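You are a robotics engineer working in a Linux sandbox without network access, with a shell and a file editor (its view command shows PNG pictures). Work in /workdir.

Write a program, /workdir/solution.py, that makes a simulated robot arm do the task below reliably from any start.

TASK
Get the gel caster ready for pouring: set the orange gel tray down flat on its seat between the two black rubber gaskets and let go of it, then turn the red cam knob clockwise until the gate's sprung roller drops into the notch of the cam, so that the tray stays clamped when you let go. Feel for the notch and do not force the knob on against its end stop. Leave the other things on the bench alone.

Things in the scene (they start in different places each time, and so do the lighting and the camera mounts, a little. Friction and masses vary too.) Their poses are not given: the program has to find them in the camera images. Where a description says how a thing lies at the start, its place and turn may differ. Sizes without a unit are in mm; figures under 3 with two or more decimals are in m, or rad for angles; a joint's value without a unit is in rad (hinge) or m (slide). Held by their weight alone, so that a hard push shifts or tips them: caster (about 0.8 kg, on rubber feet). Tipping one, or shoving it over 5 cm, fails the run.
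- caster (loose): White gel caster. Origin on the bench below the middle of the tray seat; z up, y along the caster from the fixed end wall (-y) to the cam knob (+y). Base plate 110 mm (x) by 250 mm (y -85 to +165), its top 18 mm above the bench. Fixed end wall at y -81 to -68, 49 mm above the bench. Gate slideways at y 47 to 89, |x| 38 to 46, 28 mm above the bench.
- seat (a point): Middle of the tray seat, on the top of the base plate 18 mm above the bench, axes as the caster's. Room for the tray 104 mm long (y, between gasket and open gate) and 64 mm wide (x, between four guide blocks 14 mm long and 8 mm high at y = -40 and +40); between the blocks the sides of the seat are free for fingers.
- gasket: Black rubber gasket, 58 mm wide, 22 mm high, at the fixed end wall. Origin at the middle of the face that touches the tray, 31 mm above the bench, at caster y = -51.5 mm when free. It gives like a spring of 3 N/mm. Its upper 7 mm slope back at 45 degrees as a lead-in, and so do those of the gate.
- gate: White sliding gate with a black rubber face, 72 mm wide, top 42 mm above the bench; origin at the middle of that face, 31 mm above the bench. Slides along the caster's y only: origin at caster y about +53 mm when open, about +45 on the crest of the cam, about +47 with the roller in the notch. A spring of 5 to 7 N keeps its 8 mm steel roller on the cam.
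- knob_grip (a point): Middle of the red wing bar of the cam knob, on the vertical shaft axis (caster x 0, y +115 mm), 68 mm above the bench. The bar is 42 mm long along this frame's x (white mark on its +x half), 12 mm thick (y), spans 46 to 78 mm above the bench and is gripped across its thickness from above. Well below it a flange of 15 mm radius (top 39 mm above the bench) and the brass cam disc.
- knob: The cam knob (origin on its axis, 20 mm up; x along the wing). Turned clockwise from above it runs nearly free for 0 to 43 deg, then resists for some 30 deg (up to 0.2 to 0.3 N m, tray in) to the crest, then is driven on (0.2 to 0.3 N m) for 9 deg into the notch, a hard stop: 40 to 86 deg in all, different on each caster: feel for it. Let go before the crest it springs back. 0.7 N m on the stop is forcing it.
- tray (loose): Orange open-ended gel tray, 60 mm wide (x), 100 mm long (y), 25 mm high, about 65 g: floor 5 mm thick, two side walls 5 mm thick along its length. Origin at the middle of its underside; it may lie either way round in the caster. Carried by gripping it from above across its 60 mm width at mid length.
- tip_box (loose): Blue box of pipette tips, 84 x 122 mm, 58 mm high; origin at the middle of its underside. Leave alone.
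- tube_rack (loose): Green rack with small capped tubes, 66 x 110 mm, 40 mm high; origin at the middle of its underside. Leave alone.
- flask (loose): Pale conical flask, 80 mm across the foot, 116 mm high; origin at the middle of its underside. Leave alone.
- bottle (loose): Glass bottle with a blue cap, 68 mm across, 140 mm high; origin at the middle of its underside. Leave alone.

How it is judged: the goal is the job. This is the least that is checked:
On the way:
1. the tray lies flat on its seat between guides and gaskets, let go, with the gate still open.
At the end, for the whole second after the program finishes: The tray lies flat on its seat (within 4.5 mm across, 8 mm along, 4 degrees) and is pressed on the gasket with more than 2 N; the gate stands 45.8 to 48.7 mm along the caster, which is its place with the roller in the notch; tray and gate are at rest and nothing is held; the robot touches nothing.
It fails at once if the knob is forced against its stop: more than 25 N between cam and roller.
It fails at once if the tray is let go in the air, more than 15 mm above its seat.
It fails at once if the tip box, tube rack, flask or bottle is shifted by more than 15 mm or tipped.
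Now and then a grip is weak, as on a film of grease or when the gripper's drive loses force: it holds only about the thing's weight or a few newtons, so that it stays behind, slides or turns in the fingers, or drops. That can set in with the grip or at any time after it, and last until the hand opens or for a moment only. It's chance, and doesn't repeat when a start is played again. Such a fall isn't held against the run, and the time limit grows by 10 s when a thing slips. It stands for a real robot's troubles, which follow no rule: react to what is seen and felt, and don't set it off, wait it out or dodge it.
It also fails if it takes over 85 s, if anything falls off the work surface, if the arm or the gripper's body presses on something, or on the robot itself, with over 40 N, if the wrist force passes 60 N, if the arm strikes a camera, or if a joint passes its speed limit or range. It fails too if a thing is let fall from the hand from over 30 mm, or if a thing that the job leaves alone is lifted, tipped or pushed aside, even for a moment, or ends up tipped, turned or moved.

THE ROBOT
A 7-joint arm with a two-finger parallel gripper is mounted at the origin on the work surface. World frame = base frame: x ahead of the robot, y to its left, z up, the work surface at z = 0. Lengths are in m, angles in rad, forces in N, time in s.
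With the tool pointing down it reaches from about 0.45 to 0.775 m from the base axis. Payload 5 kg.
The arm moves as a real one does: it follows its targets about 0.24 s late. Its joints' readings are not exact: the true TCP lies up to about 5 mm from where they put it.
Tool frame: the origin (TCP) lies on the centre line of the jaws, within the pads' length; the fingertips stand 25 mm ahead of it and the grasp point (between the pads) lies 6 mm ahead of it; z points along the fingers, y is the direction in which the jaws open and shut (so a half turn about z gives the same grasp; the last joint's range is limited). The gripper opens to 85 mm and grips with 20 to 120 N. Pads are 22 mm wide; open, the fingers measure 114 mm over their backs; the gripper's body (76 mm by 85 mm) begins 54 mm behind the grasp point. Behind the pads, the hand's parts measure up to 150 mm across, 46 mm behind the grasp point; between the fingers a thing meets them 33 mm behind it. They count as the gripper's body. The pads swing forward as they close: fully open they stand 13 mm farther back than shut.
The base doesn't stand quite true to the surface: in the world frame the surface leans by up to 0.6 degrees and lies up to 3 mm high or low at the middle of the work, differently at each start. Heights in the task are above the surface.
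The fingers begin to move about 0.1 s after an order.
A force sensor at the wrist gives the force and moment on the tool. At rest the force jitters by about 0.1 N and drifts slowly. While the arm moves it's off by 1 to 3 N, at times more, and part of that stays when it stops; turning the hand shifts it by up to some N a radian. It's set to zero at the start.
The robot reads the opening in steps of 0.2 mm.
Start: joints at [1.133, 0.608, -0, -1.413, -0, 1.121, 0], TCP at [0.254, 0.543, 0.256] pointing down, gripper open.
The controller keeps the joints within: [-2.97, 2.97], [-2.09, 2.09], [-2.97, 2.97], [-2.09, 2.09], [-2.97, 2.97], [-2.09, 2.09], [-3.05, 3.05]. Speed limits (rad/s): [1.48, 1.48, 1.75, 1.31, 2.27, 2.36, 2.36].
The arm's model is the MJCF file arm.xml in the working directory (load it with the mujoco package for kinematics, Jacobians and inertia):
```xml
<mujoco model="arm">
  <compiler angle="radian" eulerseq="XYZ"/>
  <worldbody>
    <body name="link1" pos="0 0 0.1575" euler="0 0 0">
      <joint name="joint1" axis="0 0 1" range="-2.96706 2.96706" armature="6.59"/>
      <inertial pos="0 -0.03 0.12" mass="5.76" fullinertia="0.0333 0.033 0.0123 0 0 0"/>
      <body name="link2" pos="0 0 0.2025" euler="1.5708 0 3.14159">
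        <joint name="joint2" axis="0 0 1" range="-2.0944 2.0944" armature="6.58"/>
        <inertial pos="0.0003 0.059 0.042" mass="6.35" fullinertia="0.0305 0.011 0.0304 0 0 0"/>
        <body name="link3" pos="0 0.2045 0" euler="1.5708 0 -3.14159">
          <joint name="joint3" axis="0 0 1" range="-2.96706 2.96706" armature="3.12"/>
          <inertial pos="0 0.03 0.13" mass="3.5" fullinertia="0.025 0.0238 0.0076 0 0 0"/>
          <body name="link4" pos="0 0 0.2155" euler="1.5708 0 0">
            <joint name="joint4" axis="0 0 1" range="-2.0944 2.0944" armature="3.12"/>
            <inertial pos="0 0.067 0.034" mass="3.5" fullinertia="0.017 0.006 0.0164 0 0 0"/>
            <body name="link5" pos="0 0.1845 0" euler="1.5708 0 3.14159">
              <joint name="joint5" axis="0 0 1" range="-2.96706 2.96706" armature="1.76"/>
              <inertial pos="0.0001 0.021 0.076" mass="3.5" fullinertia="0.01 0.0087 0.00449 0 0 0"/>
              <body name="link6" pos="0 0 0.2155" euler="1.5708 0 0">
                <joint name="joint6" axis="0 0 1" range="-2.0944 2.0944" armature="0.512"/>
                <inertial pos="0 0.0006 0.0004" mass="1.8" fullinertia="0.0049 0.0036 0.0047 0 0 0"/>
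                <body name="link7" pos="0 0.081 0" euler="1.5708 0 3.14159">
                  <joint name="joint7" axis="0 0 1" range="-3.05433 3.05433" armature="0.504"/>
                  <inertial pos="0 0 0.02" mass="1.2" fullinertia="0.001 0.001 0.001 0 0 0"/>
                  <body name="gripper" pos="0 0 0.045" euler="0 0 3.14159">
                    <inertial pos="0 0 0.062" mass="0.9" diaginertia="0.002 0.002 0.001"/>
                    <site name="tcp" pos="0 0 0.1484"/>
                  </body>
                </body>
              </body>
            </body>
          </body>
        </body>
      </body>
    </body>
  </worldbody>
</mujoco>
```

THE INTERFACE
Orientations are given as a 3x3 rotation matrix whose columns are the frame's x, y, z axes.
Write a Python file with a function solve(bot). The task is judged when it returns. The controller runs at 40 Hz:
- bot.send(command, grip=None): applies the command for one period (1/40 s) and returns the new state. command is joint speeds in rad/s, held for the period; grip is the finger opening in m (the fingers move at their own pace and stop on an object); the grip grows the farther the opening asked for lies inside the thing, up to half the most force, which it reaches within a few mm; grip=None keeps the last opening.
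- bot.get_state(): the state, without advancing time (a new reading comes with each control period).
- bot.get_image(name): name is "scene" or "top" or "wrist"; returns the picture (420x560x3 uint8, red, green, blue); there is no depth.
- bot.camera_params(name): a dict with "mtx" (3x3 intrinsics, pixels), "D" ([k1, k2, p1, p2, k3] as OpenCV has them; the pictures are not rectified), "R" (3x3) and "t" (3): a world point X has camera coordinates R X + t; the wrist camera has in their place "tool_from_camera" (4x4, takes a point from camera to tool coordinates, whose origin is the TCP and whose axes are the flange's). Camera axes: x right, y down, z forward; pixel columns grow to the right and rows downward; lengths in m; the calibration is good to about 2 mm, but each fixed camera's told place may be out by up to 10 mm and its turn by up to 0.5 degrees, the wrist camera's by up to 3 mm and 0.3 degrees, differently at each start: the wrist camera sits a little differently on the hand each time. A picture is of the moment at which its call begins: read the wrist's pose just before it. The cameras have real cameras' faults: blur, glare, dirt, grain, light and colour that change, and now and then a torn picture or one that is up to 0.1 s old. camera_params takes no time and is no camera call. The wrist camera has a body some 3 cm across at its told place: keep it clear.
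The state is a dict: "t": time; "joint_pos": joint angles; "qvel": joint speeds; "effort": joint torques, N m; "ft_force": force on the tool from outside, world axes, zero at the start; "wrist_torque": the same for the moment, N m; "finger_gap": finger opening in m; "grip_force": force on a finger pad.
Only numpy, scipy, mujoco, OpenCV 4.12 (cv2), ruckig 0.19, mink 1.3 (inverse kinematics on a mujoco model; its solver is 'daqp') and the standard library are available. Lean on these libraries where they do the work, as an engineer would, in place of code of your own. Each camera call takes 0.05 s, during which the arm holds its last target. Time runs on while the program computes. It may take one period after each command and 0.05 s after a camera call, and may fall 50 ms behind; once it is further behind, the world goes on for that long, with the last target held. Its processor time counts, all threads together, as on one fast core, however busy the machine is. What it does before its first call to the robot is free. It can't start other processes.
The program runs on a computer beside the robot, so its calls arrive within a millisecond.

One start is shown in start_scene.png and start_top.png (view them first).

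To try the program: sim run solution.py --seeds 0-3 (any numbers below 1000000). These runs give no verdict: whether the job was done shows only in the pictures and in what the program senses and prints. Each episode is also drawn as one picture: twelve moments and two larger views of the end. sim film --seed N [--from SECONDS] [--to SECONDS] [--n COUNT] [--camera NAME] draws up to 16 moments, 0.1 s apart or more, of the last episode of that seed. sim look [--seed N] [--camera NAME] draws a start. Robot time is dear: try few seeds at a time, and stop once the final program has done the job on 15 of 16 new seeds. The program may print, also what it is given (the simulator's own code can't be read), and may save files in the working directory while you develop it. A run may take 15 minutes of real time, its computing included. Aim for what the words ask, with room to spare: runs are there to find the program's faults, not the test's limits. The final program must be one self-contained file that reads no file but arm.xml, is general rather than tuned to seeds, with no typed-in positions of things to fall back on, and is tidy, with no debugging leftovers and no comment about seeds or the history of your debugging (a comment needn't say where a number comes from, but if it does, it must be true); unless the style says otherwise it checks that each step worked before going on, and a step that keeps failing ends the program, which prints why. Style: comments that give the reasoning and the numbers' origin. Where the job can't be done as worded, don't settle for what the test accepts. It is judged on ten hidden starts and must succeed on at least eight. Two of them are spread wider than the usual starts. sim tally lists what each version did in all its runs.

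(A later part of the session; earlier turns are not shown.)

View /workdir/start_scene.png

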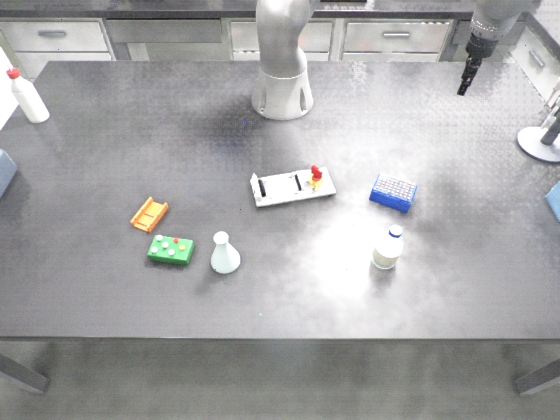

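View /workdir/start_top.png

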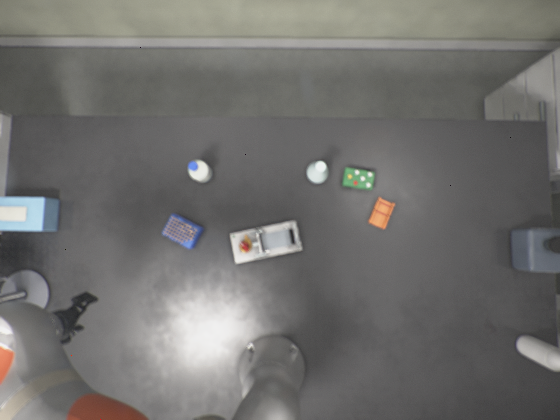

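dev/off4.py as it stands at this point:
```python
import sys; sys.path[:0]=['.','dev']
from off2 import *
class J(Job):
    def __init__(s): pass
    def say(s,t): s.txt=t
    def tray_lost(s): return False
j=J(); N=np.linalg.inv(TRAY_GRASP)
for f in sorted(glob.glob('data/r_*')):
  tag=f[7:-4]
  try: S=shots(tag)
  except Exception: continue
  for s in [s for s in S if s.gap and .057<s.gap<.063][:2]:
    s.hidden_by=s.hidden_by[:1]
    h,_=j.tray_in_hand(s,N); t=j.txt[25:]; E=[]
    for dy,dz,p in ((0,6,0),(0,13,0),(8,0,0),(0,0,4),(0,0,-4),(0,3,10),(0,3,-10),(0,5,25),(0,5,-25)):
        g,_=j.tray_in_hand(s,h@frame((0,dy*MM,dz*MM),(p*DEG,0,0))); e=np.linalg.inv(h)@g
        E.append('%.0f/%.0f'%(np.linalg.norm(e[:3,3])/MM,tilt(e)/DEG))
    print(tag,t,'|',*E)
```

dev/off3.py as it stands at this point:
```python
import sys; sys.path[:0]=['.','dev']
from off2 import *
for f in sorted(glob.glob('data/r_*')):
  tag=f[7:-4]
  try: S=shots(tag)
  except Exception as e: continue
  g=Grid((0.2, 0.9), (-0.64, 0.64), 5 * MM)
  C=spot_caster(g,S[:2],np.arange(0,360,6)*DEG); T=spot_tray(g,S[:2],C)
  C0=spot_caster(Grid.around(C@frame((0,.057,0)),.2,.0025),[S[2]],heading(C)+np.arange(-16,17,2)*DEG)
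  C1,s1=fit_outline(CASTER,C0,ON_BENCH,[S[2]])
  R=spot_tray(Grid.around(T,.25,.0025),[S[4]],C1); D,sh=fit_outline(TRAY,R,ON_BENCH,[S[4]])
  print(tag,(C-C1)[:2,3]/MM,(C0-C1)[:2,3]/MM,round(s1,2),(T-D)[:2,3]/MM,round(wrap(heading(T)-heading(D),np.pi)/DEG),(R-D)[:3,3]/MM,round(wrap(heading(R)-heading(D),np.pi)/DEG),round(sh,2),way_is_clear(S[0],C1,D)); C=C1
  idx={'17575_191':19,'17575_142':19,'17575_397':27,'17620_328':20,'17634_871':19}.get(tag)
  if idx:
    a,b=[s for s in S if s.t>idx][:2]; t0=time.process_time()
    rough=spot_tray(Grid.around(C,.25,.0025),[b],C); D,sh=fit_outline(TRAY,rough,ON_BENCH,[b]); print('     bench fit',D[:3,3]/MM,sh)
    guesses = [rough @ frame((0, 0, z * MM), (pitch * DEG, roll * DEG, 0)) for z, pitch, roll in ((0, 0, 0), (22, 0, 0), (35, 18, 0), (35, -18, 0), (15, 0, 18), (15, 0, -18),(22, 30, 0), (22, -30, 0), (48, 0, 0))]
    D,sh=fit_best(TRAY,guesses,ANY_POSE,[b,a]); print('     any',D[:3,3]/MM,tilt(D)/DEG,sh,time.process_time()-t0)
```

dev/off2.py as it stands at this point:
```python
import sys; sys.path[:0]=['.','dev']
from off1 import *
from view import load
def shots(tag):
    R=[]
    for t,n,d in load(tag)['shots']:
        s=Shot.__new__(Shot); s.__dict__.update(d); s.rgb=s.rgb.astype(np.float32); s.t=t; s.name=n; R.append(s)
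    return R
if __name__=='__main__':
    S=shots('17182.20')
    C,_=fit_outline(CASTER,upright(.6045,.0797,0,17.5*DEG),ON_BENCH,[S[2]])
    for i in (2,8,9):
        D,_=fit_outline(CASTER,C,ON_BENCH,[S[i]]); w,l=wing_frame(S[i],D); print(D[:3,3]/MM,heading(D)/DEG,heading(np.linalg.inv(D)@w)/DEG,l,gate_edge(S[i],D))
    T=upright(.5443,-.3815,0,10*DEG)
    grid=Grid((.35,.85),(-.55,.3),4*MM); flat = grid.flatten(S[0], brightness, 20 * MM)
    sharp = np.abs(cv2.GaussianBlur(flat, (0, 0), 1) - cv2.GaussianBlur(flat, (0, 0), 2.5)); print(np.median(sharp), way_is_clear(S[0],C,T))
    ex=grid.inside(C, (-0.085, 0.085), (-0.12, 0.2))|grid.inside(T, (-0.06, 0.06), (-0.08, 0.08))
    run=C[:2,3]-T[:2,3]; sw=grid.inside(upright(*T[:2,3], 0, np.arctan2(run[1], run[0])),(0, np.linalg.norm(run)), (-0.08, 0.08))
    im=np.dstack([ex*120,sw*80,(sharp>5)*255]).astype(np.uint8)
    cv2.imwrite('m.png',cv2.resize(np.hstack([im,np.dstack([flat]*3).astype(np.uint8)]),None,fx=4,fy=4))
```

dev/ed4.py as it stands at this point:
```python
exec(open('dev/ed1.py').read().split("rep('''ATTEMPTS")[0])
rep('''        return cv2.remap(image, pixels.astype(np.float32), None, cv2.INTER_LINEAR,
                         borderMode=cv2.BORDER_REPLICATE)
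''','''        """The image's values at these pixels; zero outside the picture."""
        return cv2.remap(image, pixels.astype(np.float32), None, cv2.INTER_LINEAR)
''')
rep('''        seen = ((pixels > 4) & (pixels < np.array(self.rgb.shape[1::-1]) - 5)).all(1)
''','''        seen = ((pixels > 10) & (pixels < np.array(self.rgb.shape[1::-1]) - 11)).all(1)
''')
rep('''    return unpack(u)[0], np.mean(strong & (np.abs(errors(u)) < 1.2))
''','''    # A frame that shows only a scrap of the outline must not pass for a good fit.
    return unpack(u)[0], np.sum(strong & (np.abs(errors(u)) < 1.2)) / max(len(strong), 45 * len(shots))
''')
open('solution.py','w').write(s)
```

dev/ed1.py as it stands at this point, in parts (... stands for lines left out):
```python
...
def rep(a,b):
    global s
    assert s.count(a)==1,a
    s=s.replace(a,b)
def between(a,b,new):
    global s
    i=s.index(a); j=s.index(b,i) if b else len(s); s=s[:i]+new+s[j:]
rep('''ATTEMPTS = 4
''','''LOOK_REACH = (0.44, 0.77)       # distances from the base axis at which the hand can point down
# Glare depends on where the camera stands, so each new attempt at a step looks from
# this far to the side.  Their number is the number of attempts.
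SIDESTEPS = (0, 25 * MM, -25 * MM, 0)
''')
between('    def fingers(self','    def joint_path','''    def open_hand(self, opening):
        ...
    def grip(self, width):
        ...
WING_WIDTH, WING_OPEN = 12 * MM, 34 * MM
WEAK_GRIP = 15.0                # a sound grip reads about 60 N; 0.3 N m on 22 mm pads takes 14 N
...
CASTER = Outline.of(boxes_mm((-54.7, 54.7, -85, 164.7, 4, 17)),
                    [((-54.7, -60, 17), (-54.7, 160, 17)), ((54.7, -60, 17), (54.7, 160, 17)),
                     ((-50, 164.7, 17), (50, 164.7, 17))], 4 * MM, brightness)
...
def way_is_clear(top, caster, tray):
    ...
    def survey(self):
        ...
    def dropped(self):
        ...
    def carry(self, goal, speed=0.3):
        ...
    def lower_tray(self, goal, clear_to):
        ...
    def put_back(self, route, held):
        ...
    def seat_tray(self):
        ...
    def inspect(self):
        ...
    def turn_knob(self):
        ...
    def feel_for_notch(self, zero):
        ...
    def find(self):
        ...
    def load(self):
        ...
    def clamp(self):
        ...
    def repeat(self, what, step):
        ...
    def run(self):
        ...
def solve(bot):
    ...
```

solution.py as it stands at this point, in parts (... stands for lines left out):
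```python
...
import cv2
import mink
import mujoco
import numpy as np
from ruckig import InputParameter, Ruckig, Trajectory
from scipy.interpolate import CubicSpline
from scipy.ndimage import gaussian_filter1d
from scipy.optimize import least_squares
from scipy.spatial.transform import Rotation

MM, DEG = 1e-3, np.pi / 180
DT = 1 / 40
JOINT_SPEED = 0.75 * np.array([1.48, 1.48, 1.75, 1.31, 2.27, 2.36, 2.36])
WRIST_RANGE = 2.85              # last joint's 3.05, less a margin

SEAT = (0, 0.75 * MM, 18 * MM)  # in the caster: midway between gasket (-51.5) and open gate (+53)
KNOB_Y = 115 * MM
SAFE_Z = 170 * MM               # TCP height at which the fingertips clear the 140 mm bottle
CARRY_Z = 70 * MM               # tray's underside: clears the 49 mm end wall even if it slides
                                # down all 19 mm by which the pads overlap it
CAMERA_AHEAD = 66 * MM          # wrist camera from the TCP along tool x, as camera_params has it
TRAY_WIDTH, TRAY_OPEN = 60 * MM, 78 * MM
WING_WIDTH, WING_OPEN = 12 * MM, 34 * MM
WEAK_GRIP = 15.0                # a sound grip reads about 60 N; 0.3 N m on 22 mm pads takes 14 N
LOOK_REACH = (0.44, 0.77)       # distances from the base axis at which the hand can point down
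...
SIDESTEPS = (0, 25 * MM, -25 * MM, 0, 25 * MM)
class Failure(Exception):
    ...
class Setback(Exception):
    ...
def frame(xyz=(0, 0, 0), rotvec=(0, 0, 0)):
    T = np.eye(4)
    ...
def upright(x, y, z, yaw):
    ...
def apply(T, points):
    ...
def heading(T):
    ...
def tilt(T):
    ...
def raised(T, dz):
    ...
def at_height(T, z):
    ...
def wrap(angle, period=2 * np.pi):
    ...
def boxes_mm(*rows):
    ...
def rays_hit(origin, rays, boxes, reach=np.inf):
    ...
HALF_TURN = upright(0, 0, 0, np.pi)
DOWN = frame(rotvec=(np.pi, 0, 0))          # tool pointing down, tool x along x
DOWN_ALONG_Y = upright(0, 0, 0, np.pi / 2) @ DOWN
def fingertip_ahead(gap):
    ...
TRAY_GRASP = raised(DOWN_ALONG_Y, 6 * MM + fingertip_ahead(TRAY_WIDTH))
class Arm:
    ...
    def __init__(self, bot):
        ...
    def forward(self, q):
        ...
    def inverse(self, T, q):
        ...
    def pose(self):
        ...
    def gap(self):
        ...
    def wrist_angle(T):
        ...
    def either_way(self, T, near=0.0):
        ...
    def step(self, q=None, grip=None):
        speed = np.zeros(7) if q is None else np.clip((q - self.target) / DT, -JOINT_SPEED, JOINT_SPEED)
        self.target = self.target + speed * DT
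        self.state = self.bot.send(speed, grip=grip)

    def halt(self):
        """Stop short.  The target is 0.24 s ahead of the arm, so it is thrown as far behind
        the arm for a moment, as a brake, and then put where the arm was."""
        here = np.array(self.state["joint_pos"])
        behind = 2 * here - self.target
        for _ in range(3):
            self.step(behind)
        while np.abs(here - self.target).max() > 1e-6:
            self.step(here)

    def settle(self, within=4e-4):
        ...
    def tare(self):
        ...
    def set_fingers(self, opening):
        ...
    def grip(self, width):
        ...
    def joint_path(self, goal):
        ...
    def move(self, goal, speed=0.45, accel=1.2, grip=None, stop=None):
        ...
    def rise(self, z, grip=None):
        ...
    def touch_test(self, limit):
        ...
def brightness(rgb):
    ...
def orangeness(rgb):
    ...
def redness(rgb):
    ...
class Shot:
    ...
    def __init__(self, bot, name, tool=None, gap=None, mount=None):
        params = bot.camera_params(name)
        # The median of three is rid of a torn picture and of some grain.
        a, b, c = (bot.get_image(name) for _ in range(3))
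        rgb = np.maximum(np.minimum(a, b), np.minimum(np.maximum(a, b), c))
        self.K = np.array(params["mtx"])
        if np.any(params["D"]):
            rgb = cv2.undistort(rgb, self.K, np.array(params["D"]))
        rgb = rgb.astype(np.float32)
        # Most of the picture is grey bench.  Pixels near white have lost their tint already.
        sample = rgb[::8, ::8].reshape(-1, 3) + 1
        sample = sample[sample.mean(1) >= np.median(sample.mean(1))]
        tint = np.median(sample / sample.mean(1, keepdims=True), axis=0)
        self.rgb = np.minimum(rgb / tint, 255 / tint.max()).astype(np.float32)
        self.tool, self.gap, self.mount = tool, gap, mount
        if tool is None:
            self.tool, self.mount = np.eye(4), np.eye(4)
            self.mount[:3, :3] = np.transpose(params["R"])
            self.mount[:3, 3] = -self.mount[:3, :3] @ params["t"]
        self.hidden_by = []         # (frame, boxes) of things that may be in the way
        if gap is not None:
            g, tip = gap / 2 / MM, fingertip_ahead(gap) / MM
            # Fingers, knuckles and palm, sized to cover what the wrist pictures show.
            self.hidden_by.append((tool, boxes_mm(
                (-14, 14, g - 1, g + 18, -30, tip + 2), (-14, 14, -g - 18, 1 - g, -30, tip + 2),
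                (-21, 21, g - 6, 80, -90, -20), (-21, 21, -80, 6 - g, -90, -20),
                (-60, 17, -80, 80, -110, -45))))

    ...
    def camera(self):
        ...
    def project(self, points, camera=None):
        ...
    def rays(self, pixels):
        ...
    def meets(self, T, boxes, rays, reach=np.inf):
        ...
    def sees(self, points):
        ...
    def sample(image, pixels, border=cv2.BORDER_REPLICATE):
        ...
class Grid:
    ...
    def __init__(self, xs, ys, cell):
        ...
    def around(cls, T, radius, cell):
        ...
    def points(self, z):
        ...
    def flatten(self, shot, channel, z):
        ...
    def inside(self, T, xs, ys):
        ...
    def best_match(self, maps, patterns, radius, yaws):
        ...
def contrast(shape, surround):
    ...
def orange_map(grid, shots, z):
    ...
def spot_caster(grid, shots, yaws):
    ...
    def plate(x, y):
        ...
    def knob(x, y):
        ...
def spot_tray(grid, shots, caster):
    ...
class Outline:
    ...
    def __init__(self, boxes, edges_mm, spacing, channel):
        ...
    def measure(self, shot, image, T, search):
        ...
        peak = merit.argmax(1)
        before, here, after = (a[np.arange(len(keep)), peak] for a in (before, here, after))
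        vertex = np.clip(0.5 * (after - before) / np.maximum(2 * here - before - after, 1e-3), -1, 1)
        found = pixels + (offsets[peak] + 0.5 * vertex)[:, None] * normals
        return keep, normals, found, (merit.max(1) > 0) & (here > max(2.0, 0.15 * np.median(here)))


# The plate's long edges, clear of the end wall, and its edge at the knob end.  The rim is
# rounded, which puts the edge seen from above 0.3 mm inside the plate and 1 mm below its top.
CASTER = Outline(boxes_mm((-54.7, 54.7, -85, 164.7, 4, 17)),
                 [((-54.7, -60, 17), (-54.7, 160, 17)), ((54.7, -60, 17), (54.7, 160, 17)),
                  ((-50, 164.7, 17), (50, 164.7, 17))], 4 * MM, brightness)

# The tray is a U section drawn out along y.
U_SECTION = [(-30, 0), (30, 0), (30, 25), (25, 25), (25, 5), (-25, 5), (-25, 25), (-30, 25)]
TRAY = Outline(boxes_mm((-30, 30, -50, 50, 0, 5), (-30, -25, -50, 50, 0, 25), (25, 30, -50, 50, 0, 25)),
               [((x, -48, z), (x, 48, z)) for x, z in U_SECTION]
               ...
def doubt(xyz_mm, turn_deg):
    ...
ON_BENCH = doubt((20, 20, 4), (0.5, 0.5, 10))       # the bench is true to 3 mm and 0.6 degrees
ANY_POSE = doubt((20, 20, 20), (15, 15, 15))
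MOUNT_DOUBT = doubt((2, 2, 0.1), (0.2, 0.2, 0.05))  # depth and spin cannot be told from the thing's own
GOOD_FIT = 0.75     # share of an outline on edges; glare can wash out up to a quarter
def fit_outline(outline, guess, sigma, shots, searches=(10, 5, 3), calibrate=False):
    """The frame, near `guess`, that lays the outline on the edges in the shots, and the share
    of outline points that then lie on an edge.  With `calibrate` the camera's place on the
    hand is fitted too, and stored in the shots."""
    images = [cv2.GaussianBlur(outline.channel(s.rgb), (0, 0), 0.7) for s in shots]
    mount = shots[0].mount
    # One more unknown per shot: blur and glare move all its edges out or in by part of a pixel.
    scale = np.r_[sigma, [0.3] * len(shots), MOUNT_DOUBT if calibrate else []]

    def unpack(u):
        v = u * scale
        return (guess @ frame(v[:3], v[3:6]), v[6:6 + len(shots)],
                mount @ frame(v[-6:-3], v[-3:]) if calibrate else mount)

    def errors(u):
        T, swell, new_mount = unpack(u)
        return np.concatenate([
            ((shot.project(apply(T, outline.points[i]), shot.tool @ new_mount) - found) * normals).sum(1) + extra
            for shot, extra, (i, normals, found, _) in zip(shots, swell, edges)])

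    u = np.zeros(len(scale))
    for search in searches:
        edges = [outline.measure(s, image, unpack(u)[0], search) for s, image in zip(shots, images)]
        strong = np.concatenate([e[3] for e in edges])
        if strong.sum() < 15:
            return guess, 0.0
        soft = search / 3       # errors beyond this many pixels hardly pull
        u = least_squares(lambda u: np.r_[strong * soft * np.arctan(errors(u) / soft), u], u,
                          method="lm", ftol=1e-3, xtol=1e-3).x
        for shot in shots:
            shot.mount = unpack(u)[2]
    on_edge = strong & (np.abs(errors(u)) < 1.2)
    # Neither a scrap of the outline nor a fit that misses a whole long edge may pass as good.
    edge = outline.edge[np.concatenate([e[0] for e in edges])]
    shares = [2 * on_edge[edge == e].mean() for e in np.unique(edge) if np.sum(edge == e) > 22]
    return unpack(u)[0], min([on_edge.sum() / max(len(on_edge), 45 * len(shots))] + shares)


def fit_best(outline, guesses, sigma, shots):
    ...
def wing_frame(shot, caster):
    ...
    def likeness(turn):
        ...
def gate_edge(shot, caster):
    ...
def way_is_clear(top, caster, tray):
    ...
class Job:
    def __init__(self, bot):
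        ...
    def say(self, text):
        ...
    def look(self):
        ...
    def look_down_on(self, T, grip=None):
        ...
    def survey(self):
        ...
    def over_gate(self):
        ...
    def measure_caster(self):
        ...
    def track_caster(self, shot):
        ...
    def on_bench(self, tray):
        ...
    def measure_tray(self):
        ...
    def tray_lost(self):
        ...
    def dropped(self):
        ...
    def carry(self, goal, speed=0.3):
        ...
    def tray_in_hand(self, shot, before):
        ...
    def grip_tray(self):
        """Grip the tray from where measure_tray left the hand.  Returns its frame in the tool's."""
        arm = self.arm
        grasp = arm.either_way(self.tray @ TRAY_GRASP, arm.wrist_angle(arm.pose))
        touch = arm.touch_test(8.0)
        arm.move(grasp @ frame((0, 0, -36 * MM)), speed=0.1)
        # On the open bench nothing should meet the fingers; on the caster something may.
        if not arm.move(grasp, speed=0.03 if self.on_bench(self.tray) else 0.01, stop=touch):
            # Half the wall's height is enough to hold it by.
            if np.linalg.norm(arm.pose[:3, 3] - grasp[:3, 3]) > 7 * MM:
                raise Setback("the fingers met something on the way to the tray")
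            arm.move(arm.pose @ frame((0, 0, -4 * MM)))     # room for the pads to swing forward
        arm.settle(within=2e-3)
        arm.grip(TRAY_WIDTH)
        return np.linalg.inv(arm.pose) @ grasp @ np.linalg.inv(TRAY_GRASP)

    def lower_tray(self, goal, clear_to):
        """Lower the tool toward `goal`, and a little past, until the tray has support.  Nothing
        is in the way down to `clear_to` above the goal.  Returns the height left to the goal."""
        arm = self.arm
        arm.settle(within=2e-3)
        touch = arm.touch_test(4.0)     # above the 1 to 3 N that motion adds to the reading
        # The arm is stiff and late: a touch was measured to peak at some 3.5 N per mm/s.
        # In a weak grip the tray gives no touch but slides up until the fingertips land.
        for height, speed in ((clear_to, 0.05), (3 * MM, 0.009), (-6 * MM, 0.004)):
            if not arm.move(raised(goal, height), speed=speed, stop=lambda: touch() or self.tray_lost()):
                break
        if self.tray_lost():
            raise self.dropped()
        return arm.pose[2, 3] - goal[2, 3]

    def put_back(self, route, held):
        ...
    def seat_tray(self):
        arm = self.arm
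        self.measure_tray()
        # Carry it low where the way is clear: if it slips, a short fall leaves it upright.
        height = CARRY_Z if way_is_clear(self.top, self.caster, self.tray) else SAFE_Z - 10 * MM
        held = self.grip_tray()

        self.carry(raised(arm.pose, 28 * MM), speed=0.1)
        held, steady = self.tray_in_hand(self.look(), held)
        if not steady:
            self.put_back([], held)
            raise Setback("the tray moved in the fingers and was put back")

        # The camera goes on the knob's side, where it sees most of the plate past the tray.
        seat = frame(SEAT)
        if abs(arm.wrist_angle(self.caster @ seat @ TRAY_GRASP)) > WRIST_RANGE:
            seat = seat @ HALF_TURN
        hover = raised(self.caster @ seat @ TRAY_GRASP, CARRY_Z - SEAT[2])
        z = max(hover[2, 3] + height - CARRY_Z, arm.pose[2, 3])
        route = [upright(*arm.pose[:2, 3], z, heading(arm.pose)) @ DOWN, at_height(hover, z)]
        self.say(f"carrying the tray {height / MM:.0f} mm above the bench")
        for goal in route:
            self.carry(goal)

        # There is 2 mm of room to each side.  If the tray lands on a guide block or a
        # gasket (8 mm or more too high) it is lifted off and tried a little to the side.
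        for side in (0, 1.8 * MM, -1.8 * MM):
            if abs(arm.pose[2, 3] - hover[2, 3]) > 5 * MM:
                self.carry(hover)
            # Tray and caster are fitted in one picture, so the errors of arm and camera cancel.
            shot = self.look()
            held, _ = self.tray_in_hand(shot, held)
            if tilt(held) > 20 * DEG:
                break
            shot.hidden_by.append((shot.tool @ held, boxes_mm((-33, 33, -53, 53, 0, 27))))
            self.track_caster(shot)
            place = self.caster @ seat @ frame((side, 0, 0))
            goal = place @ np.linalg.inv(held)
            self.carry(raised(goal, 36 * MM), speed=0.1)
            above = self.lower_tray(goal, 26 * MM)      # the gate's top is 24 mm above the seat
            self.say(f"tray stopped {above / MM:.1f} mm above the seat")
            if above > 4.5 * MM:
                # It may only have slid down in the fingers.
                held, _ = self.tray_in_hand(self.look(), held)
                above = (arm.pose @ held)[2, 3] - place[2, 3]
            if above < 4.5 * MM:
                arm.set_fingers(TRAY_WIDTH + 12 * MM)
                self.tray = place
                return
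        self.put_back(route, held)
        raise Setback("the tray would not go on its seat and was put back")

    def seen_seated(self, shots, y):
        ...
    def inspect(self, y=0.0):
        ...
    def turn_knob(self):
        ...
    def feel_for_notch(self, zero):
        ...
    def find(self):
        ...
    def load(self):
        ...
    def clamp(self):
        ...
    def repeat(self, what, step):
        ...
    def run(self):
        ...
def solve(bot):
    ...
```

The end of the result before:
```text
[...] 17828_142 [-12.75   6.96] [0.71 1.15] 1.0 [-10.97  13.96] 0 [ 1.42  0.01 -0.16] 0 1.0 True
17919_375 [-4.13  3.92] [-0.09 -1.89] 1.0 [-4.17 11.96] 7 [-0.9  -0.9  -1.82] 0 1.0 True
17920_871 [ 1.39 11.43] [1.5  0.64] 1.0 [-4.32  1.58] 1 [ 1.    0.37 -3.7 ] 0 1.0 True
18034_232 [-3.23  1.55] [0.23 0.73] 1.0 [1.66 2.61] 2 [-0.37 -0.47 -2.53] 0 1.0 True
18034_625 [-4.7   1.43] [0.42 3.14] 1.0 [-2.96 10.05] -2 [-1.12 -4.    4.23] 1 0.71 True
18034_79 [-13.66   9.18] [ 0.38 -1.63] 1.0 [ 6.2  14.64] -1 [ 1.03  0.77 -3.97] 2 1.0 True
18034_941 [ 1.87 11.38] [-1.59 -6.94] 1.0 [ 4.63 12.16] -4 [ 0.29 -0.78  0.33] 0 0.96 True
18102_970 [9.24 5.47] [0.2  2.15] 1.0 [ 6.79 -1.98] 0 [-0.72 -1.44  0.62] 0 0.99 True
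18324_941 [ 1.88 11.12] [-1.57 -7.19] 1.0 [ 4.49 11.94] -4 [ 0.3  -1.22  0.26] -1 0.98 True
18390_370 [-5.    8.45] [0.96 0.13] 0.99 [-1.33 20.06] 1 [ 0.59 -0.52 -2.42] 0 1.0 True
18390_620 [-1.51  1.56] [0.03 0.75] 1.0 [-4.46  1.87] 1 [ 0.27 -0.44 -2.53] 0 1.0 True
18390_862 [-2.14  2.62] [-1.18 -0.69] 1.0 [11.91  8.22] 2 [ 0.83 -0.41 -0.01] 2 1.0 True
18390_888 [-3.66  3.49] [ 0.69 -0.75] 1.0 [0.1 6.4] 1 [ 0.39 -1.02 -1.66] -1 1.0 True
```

```bash
cd /workdir; cp solution.py dev/v7.py; sed -i 's/np.sum(edge == e) > 22/np.sum(edge == e) > 14/' solution.py; python3 dev/off4.py | cut -c1-100 | grep -v "100% | 0/0 1/0 0/0"; python3 dev/off3.py | awk '{print $1, $(NF-1)}' | tr '\n' ';'; python3 - <<'E'
import sys; sys.path[:0]=['.','dev']
from off2 import *
class J(Job):
    def __init__(s): pass
    def say(s,t): s.txt=t
j=J()
for f in sorted(glob.glob('data/r_*')):
  tag=f[7:-4]
  try: S=shots(tag)
  except Exception: continue
  for s in S[7:]:
    if abs(s.tool[2,3]-.17)>.003: continue
    C=spot_caster(Grid.around(s.camera,.2,.0025),[s],heading(s.tool)-np.pi/2+np.arange(-4,5,2)*DEG); C,sh=fit_outline(CASTER,C,ON_BENCH,[s],(18,10,5,3))
    if sh<.9 or abs(apply(np.linalg.inv(C),s.camera[:3,3])[1]-.057)>.015: continue
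    j.caster=C; g=gate_edge(s,C); r=j.seen_seated([s],-3.75*MM if g<.056 else 0)
    if int(j.txt.split()[-1][:-1])<95: print(tag,round(s.t),'gate %.1f'%(g/MM),r,j.txt[20:])
E
```

```text
17393.80  [0.2 0.2 0.8] mm, 0.1 deg, outline 95% | 1/0 0/0 0/0 1/1 0/0 1/2 1/1 0/0 5/8
17455.68  [ 0.4 -1.4 -2.7] mm, 0.6 deg, outline 88% | 0/0 1/1 0/0 1/1 0/0 1/3 1/2 0/0 6/11
17456.25  [ 0.1  0.2 -0.2] mm, 0.3 deg, outline 98% | 0/0 1/1 0/0 0/1 0/0 0/1 1/1 0/0 4/7
17575_397  [-0.   0.3  1.9] mm, 0.9 deg, outline 92% | 1/0 6/1 0/0 0/0 0/1 0/1 2/3 0/0 5/9
17620_328  [0.3 0.5 0.2] mm, 0.2 deg, outline 97% | 0/0 1/0 0/0 0/0 0/0 0/1 1/1 0/0 4/7
17620_328  [ 0.7 -0.  -0.9] mm, 2.5 deg, outline 80% | 1/2 2/2 1/2 0/0 1/3 1/3 2/4 1/2 3/6
17634_871  [-0.3  0.6  0.6] mm, 0.2 deg, outline 98% | 0/0 1/0 0/0 0/0 0/0 0/1 0/1 0/0 4/7
17827_191  [-0.3  0.2  1.1] mm, 0.5 deg, outline 93% | 1/0 1/1 0/0 0/1 0/0 0/1 1/1 0/0 5/9
17828_142  [-0.2  0.7  1.7] mm, 0.4 deg, outline 98% | 0/0 1/0 0/0 0/0 0/0 0/1 1/1 0/0 4/7
17920_871  [-0.3  0.4 -0.1] mm, 0.2 deg, outline 98% | 0/0 1/0 0/0 0/1 0/0 0/1 1/1 0/0 4/6
17920_871  [-0.2  1.1  2.1] mm, 0.2 deg, outline 98% | 0/0 6/1 0/0 0/0 0/0 0/1 1/1 0/0 0/0
18034_232  [ 0.3 -0.4 -1. ] mm, 0.1 deg, outline 98% | 0/0 1/0 0/0 0/1 0/0 1/2 0/1 0/0 4/8
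18034_625  [-0.4  0.3  1.2] mm, 0.3 deg, outline 98% | 0/0 1/0 10/1 0/0 0/0 0/1 0/1 0/0 5/9
18034_79  [  0.1  -0.1 -14.4] mm, 0.8 deg, outline 98% | 1/0 0/0 2/0 2/1 1/0 1/1 1/1 2/1 4/8
18034_941  [-0.1  1.2  0.7] mm, 0.8 deg, outline 98% | 0/0 1/0 0/0 0/0 0/0 0/1 0/1 0/0 5/10
18034_941  [ 0.4 -0.9 -1. ] mm, 0.7 deg, outline 79% | 0/0 1/1 0/0 0/1 0/0 1/2 1/1 0/0 0/0
18102_970  [-0.2 -0.5 -0.6] mm, 0.1 deg, outline 97% | 0/0 1/1 0/0 0/1 0/0 1/2 1/1 0/0 0/0
18324_941  [ 0.3 -1.3 -0.5] mm, 0.2 deg, outline 84% | 0/0 1/1 11/0 0/0 0/1 0/1 1/1 0/0 0/0
18390_370  [ 0.2  0.5 -1.2] mm, 0.4 deg, outline 98% | 0/0 1/0 11/1 0/0 0/0 0/1 0/1 0/0 4/7
18390_620  [ 0.7 -0.4 -1.3] mm, 0.4 deg, outline 91% | 0/0 1/0 0/0 0/0 0/1 0/1 1/1 0/0 4/7
18390_862  [-0.8  0.6  0.8] mm, 0.1 deg, outline 92% | 0/0 0/0 0/0 0/0 0/0 0/1 1/1 0/0 0/0
18390_862  [-0.4  0.4 -0.1] mm, 0.0 deg, outline 91% | 0/0 0/0 0/0 0/1 0/0 1/2 0/1 0/0 5/9
18390_888  [-0.2  0.2  0.5] mm, 0.7 deg, outline 97% | 0/0 1/0 0/0 0/0 0/0 0/1 0/1 0/0 1/2
18390_888  [-0.   0.1 -0. ] mm, 0.4 deg, outline 91% | 0/0 1/1 9/0 0/0 0/0 0/1 1/1 0/0 4/7
17182.20 1.0;17393.80 1.0;17393.81 1.0;17455.68 1.0;17456.25 0.12;17575_142 1.0;bench 28.41];any 1.0;17575_191 1.0;bench 32.57];any 0.9966887417218543;17575_397 1.0;bench 28.98];any 1.0;17575_54 1.0;17620_328 1.0;bench 22.35];any 1.0;17634_871 1.0;bench 34.23];any 1.0;17827_191 0.99;17828_142 1.0;17919_375 1.0;17920_871 1.0;18034_232 1.0;18034_625 0.0;18034_79 1.0;18034_941 0.96;18102_970 0.99;18324_941 0.98;18390_370 1.0;18390_620 1.0;18390_862 1.0;18390_888 1.0;17575_142 21 gate 59.2 False  [-2.   3.3] mm, highest corner 6.3 mm, outline 0%
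17575_191 20 gate 59.0 False  [-4.6  7. ] mm, highest corner -2.0 mm, outline 13%
17575_397 28 gate 59.8 False  [3.  3.4] mm, highest corner 4.0 mm, outline 0%
17634_871 21 gate 59.0 False  [ 1.8 -5.3] mm, highest corner 5.4 mm, outline 38%
17827_191 20 gate 59.0 False  [-4.   7.6] mm, highest corner 2.7 mm, outline 26%
17828_142 21 gate 59.2 False  [-5.8  6.4] mm, highest corner 12.0 mm, outline 0%
17920_871 21 gate 59.0 False  [-0.2  0.1] mm, highest corner 9.3 mm, outline 0%
18324_941 27 gate 59.0 True  [-0.8  1.2] mm, highest corner 0.2 mm, outline 92%
18324_941 41 gate 53.8 True  [-0.4 -3.3] mm, highest corner 1.3 mm, outline 94%
18390_862 44 gate 54.0 False  [-0.1 -3. ] mm, highest corner 2.3 mm, outline 59%
```

```bash
cd /workdir; cp dev/v7.py solution.py; cat > dev/ed8.py <<'E'
exec(open('dev/ed1.py').read().split("rep('''ATTEMPTS")[0])
rep('''WRIST_RANGE = 2.85              # last joint's 3.05, less a margin
''','''JOINT_RANGE = np.array([2.97, 2.09, 2.97, 2.09, 2.97, 2.09, 3.05]) - 0.01
WRIST_RANGE = 2.85              # the last joint's, with room for small corrections
''')
rep('''JOINT_SPEED = 0.75 * np.array([1.48, 1.48, 1.75, 1.31, 2.27, 2.36, 2.36])
''','''JOINT_SPEED = 0.75 * np.array([1.48, 1.48, 1.75, 1.31, 2.27, 2.36, 2.36])    # of the limits
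''')
rep('''        speed = np.zeros(7) if q is None else np.clip((q - self.target) / DT, -JOINT_SPEED, JOINT_SPEED)
''','''        """One control period, with the target moving to `q` or staying."""
        q = self.target if q is None else np.clip(q, -JOINT_RANGE, JOINT_RANGE)
        speed = np.clip((q - self.target) / DT, -JOINT_SPEED, JOINT_SPEED)
''')
rep('''        here = np.array(self.state["joint_pos"])
        behind''','''        here = np.clip(self.state["joint_pos"], -JOINT_RANGE, JOINT_RANGE)
        behind''')
rep('''        arm.settle(within=2e-3)
        arm.grip(TRAY_WIDTH)''','''        arm.settle(within=2e-3)
        arm.grip(TRAY_WIDTH)''')
rep('''        # Most of the picture is grey bench.  Pixels near white have lost their tint already.
''','''        # Most of the picture is grey bench, so the brighter half shows the light's tint.
''')
rep('''        self.rgb = np.minimum(rgb / tint''','''        # The common ceiling keeps burnt-out white from turning coloured.
        self.rgb = np.minimum(rgb / tint''')
rep('''# The plate's long edges, clear of the end wall, and its edge at the knob end.  The rim is
# rounded, which puts the edge seen from above 0.3 mm inside the plate and 1 mm below its top.''','''# The plate's long edges, clear of the end wall, and its edge at the knob end.  The rim looks
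# rounded; with the edge 0.3 mm in and 1 mm down, the seat is seen where it is then felt.''')
rep("# Carry it low where the way is clear: if it slips, a short fall leaves it upright.","# Carry it low where the way is clear: if it slips, a short fall is less likely to flip it.")
open('solution.py','w').write(s)
E
python3 dev/ed8.py; python3 -m pyflakes solution.py 2>/dev/null; sim run solution.py --seeds 100-107
```

```text
seed 100: ran (41.33 s, 0.21 s of it while the program computed)
  peaks (forces smoothed over 0.04 s; joint_speed as a share of its limit): {'wrist_N': 11.69, 'joint_speed': 0.71}
  printed:
      6.7 s  caster at [596.7 -93.1   2.1] mm, outline 100%
     11.4 s  tray at [ 566.7 -347.2    3.3] mm, tilt 0.1 deg, outline 97%
     15.5 s  tray moved in the hand by [-0.1 -0.   0.1] mm, 0.2 deg, outline 100%
     15.5 s  carrying the tray 70 mm above the bench
     18.8 s  tray moved in the hand by [ 0.1  0.2 -0.8] mm, 0.5 deg, outline 100%
     24.4 s  tray stopped 0.6 mm above the seat
     26.3 s  tray off its seat by [ 0.1 -0.1] mm, highest corner 1.6 mm, outline 100%
     26.3 s  wing at 31 deg, likeness 0.80
     36.3 s  over the crest at 52 deg, in the notch at 61 deg; torque 0.27, -0.16, 0.02 N m
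     39.9 s  tray off its seat by [ 0.3 -3. ] mm, highest corner 1.0 mm, outline 100%
     39.9 s  gate closed by 5.5 mm
     39.9 s  the tray is clamped
seed 101: ran (41.2 s, 0.3 s of it while the program computed)
  peaks (forces smoothed over 0.04 s; joint_speed as a share of its limit): {'wrist_N': 17.33, 'joint_speed': 0.71}
  printed:
      6.7 s  caster at [636.4 -27.3   2.1] mm, outline 100%
     11.8 s  tray at [ 484.1 -277.1    1.2] mm, tilt 0.5 deg, outline 99%
     16.0 s  tray moved in the hand by [ 0.3  0.6 -0.1] mm, 0.0 deg, outline 100%
     16.0 s  carrying the tray 70 mm above the bench
     19.3 s  tray moved in the hand by [ 0.4 -0.6 -0.9] mm, 0.1 deg, outline 86%
     25.2 s  tray stopped -0.6 mm above the seat
     27.1 s  tray off its seat by [-0.5 -0.1] mm, highest corner 0.7 mm, outline 100%
     27.1 s  wing at 34 deg, likeness 0.83
     36.3 s  over the crest at 44 deg, in the notch at 51 deg; torque 0.33, -0.05, 0.13 N m
     39.8 s  tray off its seat by [-0.  -2.9] mm, highest corner 0.3 mm, outline 100%
     39.8 s  gate closed by 5.8 mm
     39.8 s  the tray is clamped
seed 102: ran (42.95 s, 0.38 s of it while the program computed)
  peaks (forces smoothed over 0.04 s; joint_speed as a share of its limit): {'wrist_N': 12.65, 'joint_speed': 0.71}
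  printed:
      6.4 s  caster at [538.6  69.1  -1.8] mm, outline 100%
     11.8 s  tray at [ 557.9 -161.8   -2.4] mm, tilt 0.4 deg, outline 97%
     16.0 s  tray moved in the hand by [-0.2  0.6 -0.4] mm, 0.5 deg, outline 97%
     16.0 s  carrying the tray 70 mm above the bench
     19.1 s  tray moved in the hand by [ 0.  -0.   0.1] mm, 0.0 deg, outline 93%
     25.5 s  tray stopped -2.3 mm above the seat
     27.4 s  tray off its seat by [ 0.6 -0.3] mm, highest corner 2.8 mm, outline 99%
     27.4 s  wing at 31 deg, likeness 0.79
     37.8 s  over the crest at 58 deg, in the notch at 67 deg; torque 0.28, -0.14, 0.04 N m
     41.5 s  tray off its seat by [ 0.5 -3.2] mm, highest corner 2.5 mm, outline 98%
     41.5 s  gate closed by 5.8 mm
     41.5 s  the tray is clamped
seed 103: ran (44.46 s, 0.41 s of it while the program computed)
  peaks (forces smoothed over 0.04 s; joint_speed as a share of its limit): {'wrist_N': 13.28, 'joint_speed': 0.71}
  printed:
      6.6 s  caster at [513.7  25.8  -1.3] mm, outline 100%
     11.1 s  tray at [ 509.8 -309.    -0.8] mm, tilt 0.3 deg, outline 99%
     15.3 s  tray moved in the hand by [0.2 0.5 1. ] mm, 0.4 deg, outline 100%
     15.3 s  carrying the tray 70 mm above the bench
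     18.8 s  tray moved in the hand by [ 0.4 -0.1 -0.8] mm, 0.1 deg, outline 100%
     25.7 s  tray stopped -4.0 mm above the seat
     27.6 s  tray off its seat by [-0.4  0.1] mm, highest corner 1.6 mm, outline 100%
     27.6 s  wing at 31 deg, likeness 0.81
     39.2 s  over the crest at 72 deg, in the notch at 81 deg; torque 0.20, -0.24, -0.05 N m
     43.0 s  tray off its seat by [ 0.1 -3.5] mm, highest corner 0.7 mm, outline 100%
     43.0 s  gate closed by 5.8 mm
     43.0 s  the tray is clamped
seed 104: ran (41.35 s, 0.35 s of it while the program computed)
  peaks (forces smoothed over 0.04 s; joint_speed as a share of its limit): {'wrist_N': 10.81, 'joint_speed': 0.71}
  printed:
      6.4 s  caster at [608.1  21.6   2.8] mm, outline 100%
     11.6 s  tray at [ 594.2 -318.6    1.3] mm, tilt 0.1 deg, outline 98%
     15.7 s  tray moved in the hand by [0.  0.3 0.4] mm, 0.1 deg, outline 100%
     15.7 s  carrying the tray 70 mm above the bench
     19.1 s  tray moved in the hand by [ 0.2 -0.2 -0.8] mm, 0.3 deg, outline 93%
     24.9 s  tray stopped 0.2 mm above the seat
     26.8 s  tray off its seat by [-0.   0.1] mm, highest corner 1.2 mm, outline 100%
     26.8 s  wing at 33 deg, likeness 0.81
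     36.4 s  over the crest at 49 deg, in the notch at 57 deg; torque 0.29, -0.13, 0.05 N m
     39.9 s  tray off its seat by [ 0.3 -3.7] mm, highest corner 0.1 mm, outline 100%
     39.9 s  gate closed by 6.0 mm
     39.9 s  the tray is clamped
seed 105: ran (41.89 s, 0.29 s of it while the program computed)
  peaks (forces smoothed over 0.04 s; joint_speed as a share of its limit): {'wrist_N': 25.4, 'joint_speed': 0.71}
  printed:
      6.2 s  caster at [581.4  87.7   6.2] mm, outline 100%
     11.7 s  tray at [ 590.4 -251.     7.7] mm, tilt 0.5 deg, outline 100%
     15.8 s  tray moved in the hand by [0.4 0.8 0.7] mm, 0.2 deg, outline 100%
     15.8 s  carrying the tray 70 mm above the bench
     19.2 s  tray moved in the hand by [ 0.3 -0.9 -0.8] mm, 0.2 deg, outline 90%
     23.5 s  tray stopped 6.5 mm above the seat
     23.6 s  tray moved in the hand by [-0.2 -0.3 -5. ] mm, 0.7 deg, outline 95%
     25.5 s  tray off its seat by [-0.3 -0. ] mm, highest corner 0.6 mm, outline 100%
     25.5 s  wing at 34 deg, likeness 0.75
     36.7 s  over the crest at 72 deg, in the notch at 79 deg; torque 0.34, -0.08, 0.11 N m
     40.4 s  tray off its seat by [-0.2 -3.2] mm, highest corner 0.9 mm, outline 100%
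     40.4 s  gate closed by 6.0 mm
     40.4 s  the tray is clamped
seed 106: ran (47.08 s, 0.42 s of it while the program computed)
  peaks (forces smoothed over 0.04 s; joint_speed as a share of its limit): {'wrist_N': 10.28, 'joint_speed': 0.71}
  printed:
      6.8 s  caster at [689.4  72.6   5.2] mm, outline 100%
     11.8 s  tray at [ 600.7 -381.5    1.4] mm, tilt 0.4 deg, outline 100%
     15.9 s  tray moved in the hand by [0.4 0.6 1.5] mm, 0.9 deg, outline 91%
     15.9 s  carrying the tray 160 mm above the bench
     21.4 s  tray moved in the hand by [ 0.4  0.2 -1.1] mm, 0.0 deg, outline 100%
     28.6 s  tray stopped -5.4 mm above the seat
     30.5 s  tray off its seat by [-0.3 -0.8] mm, highest corner 0.8 mm, outline 100%
     30.5 s  wing at 31 deg, likeness 0.75
     41.9 s  over the crest at 71 deg, in the notch at 80 deg; torque 0.31, -0.12, 0.06 N m
     45.6 s  tray off its seat by [ 0.  -3.4] mm, highest corner 0.1 mm, outline 100%
     45.6 s  gate closed by 5.5 mm
     45.6 s  the tray is clamped
seed 107: ran (43.79 s, 0.54 s of it while the program computed)
  peaks (forces smoothed over 0.04 s; joint_speed as a share of its limit): {'wrist_N': 22.54, 'joint_speed': 0.71}
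  printed:
      6.9 s  caster at [440.4 -24.    2.1] mm, outline 100%
     11.1 s  tray at [ 406.5 -251.9    4.5] mm, tilt 0.8 deg, outline 92%
     15.3 s  tray moved in the hand by [ 0.7 -0.5 -1.6] mm, 0.2 deg, outline 100%
     15.3 s  carrying the tray 70 mm above the bench
     18.6 s  tray moved in the hand by [ 0.4 -0.3 -0.9] mm, 0.4 deg, outline 74%
     24.7 s  tray stopped -0.5 mm above the seat
     26.5 s  tray off its seat by [-0.5 -0.1] mm, highest corner 0.6 mm, outline 100%
     26.5 s  wing at 33 deg, likeness 0.82
     38.5 s  over the crest at 75 deg, in the notch at 85 deg; torque 0.20, -0.24, -0.06 N m
     42.3 s  tray off its seat by [-0.  -3.6] mm, highest corner -0.8 mm, outline 99%
     42.3 s  gate closed by 5.5 mm
     42.3 s  the tray is clamped
seed 100 drawn, picture: /workdir/pics/film_40_100.png
seed 101 drawn, picture: /workdir/pics/film_40_101.png
seed 102 drawn, picture: /workdir/pics/film_40_102.png
seed 103 drawn, picture: /workdir/pics/film_40_103.png
seed 104 drawn, picture: /workdir/pics/film_40_104.png
seed 105 drawn, picture: /workdir/pics/film_40_105.png
seed 106 drawn, picture: /workdir/pics/film_40_106.png
seed 107 drawn, picture: /workdir/pics/film_40_107.png
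8 run
```

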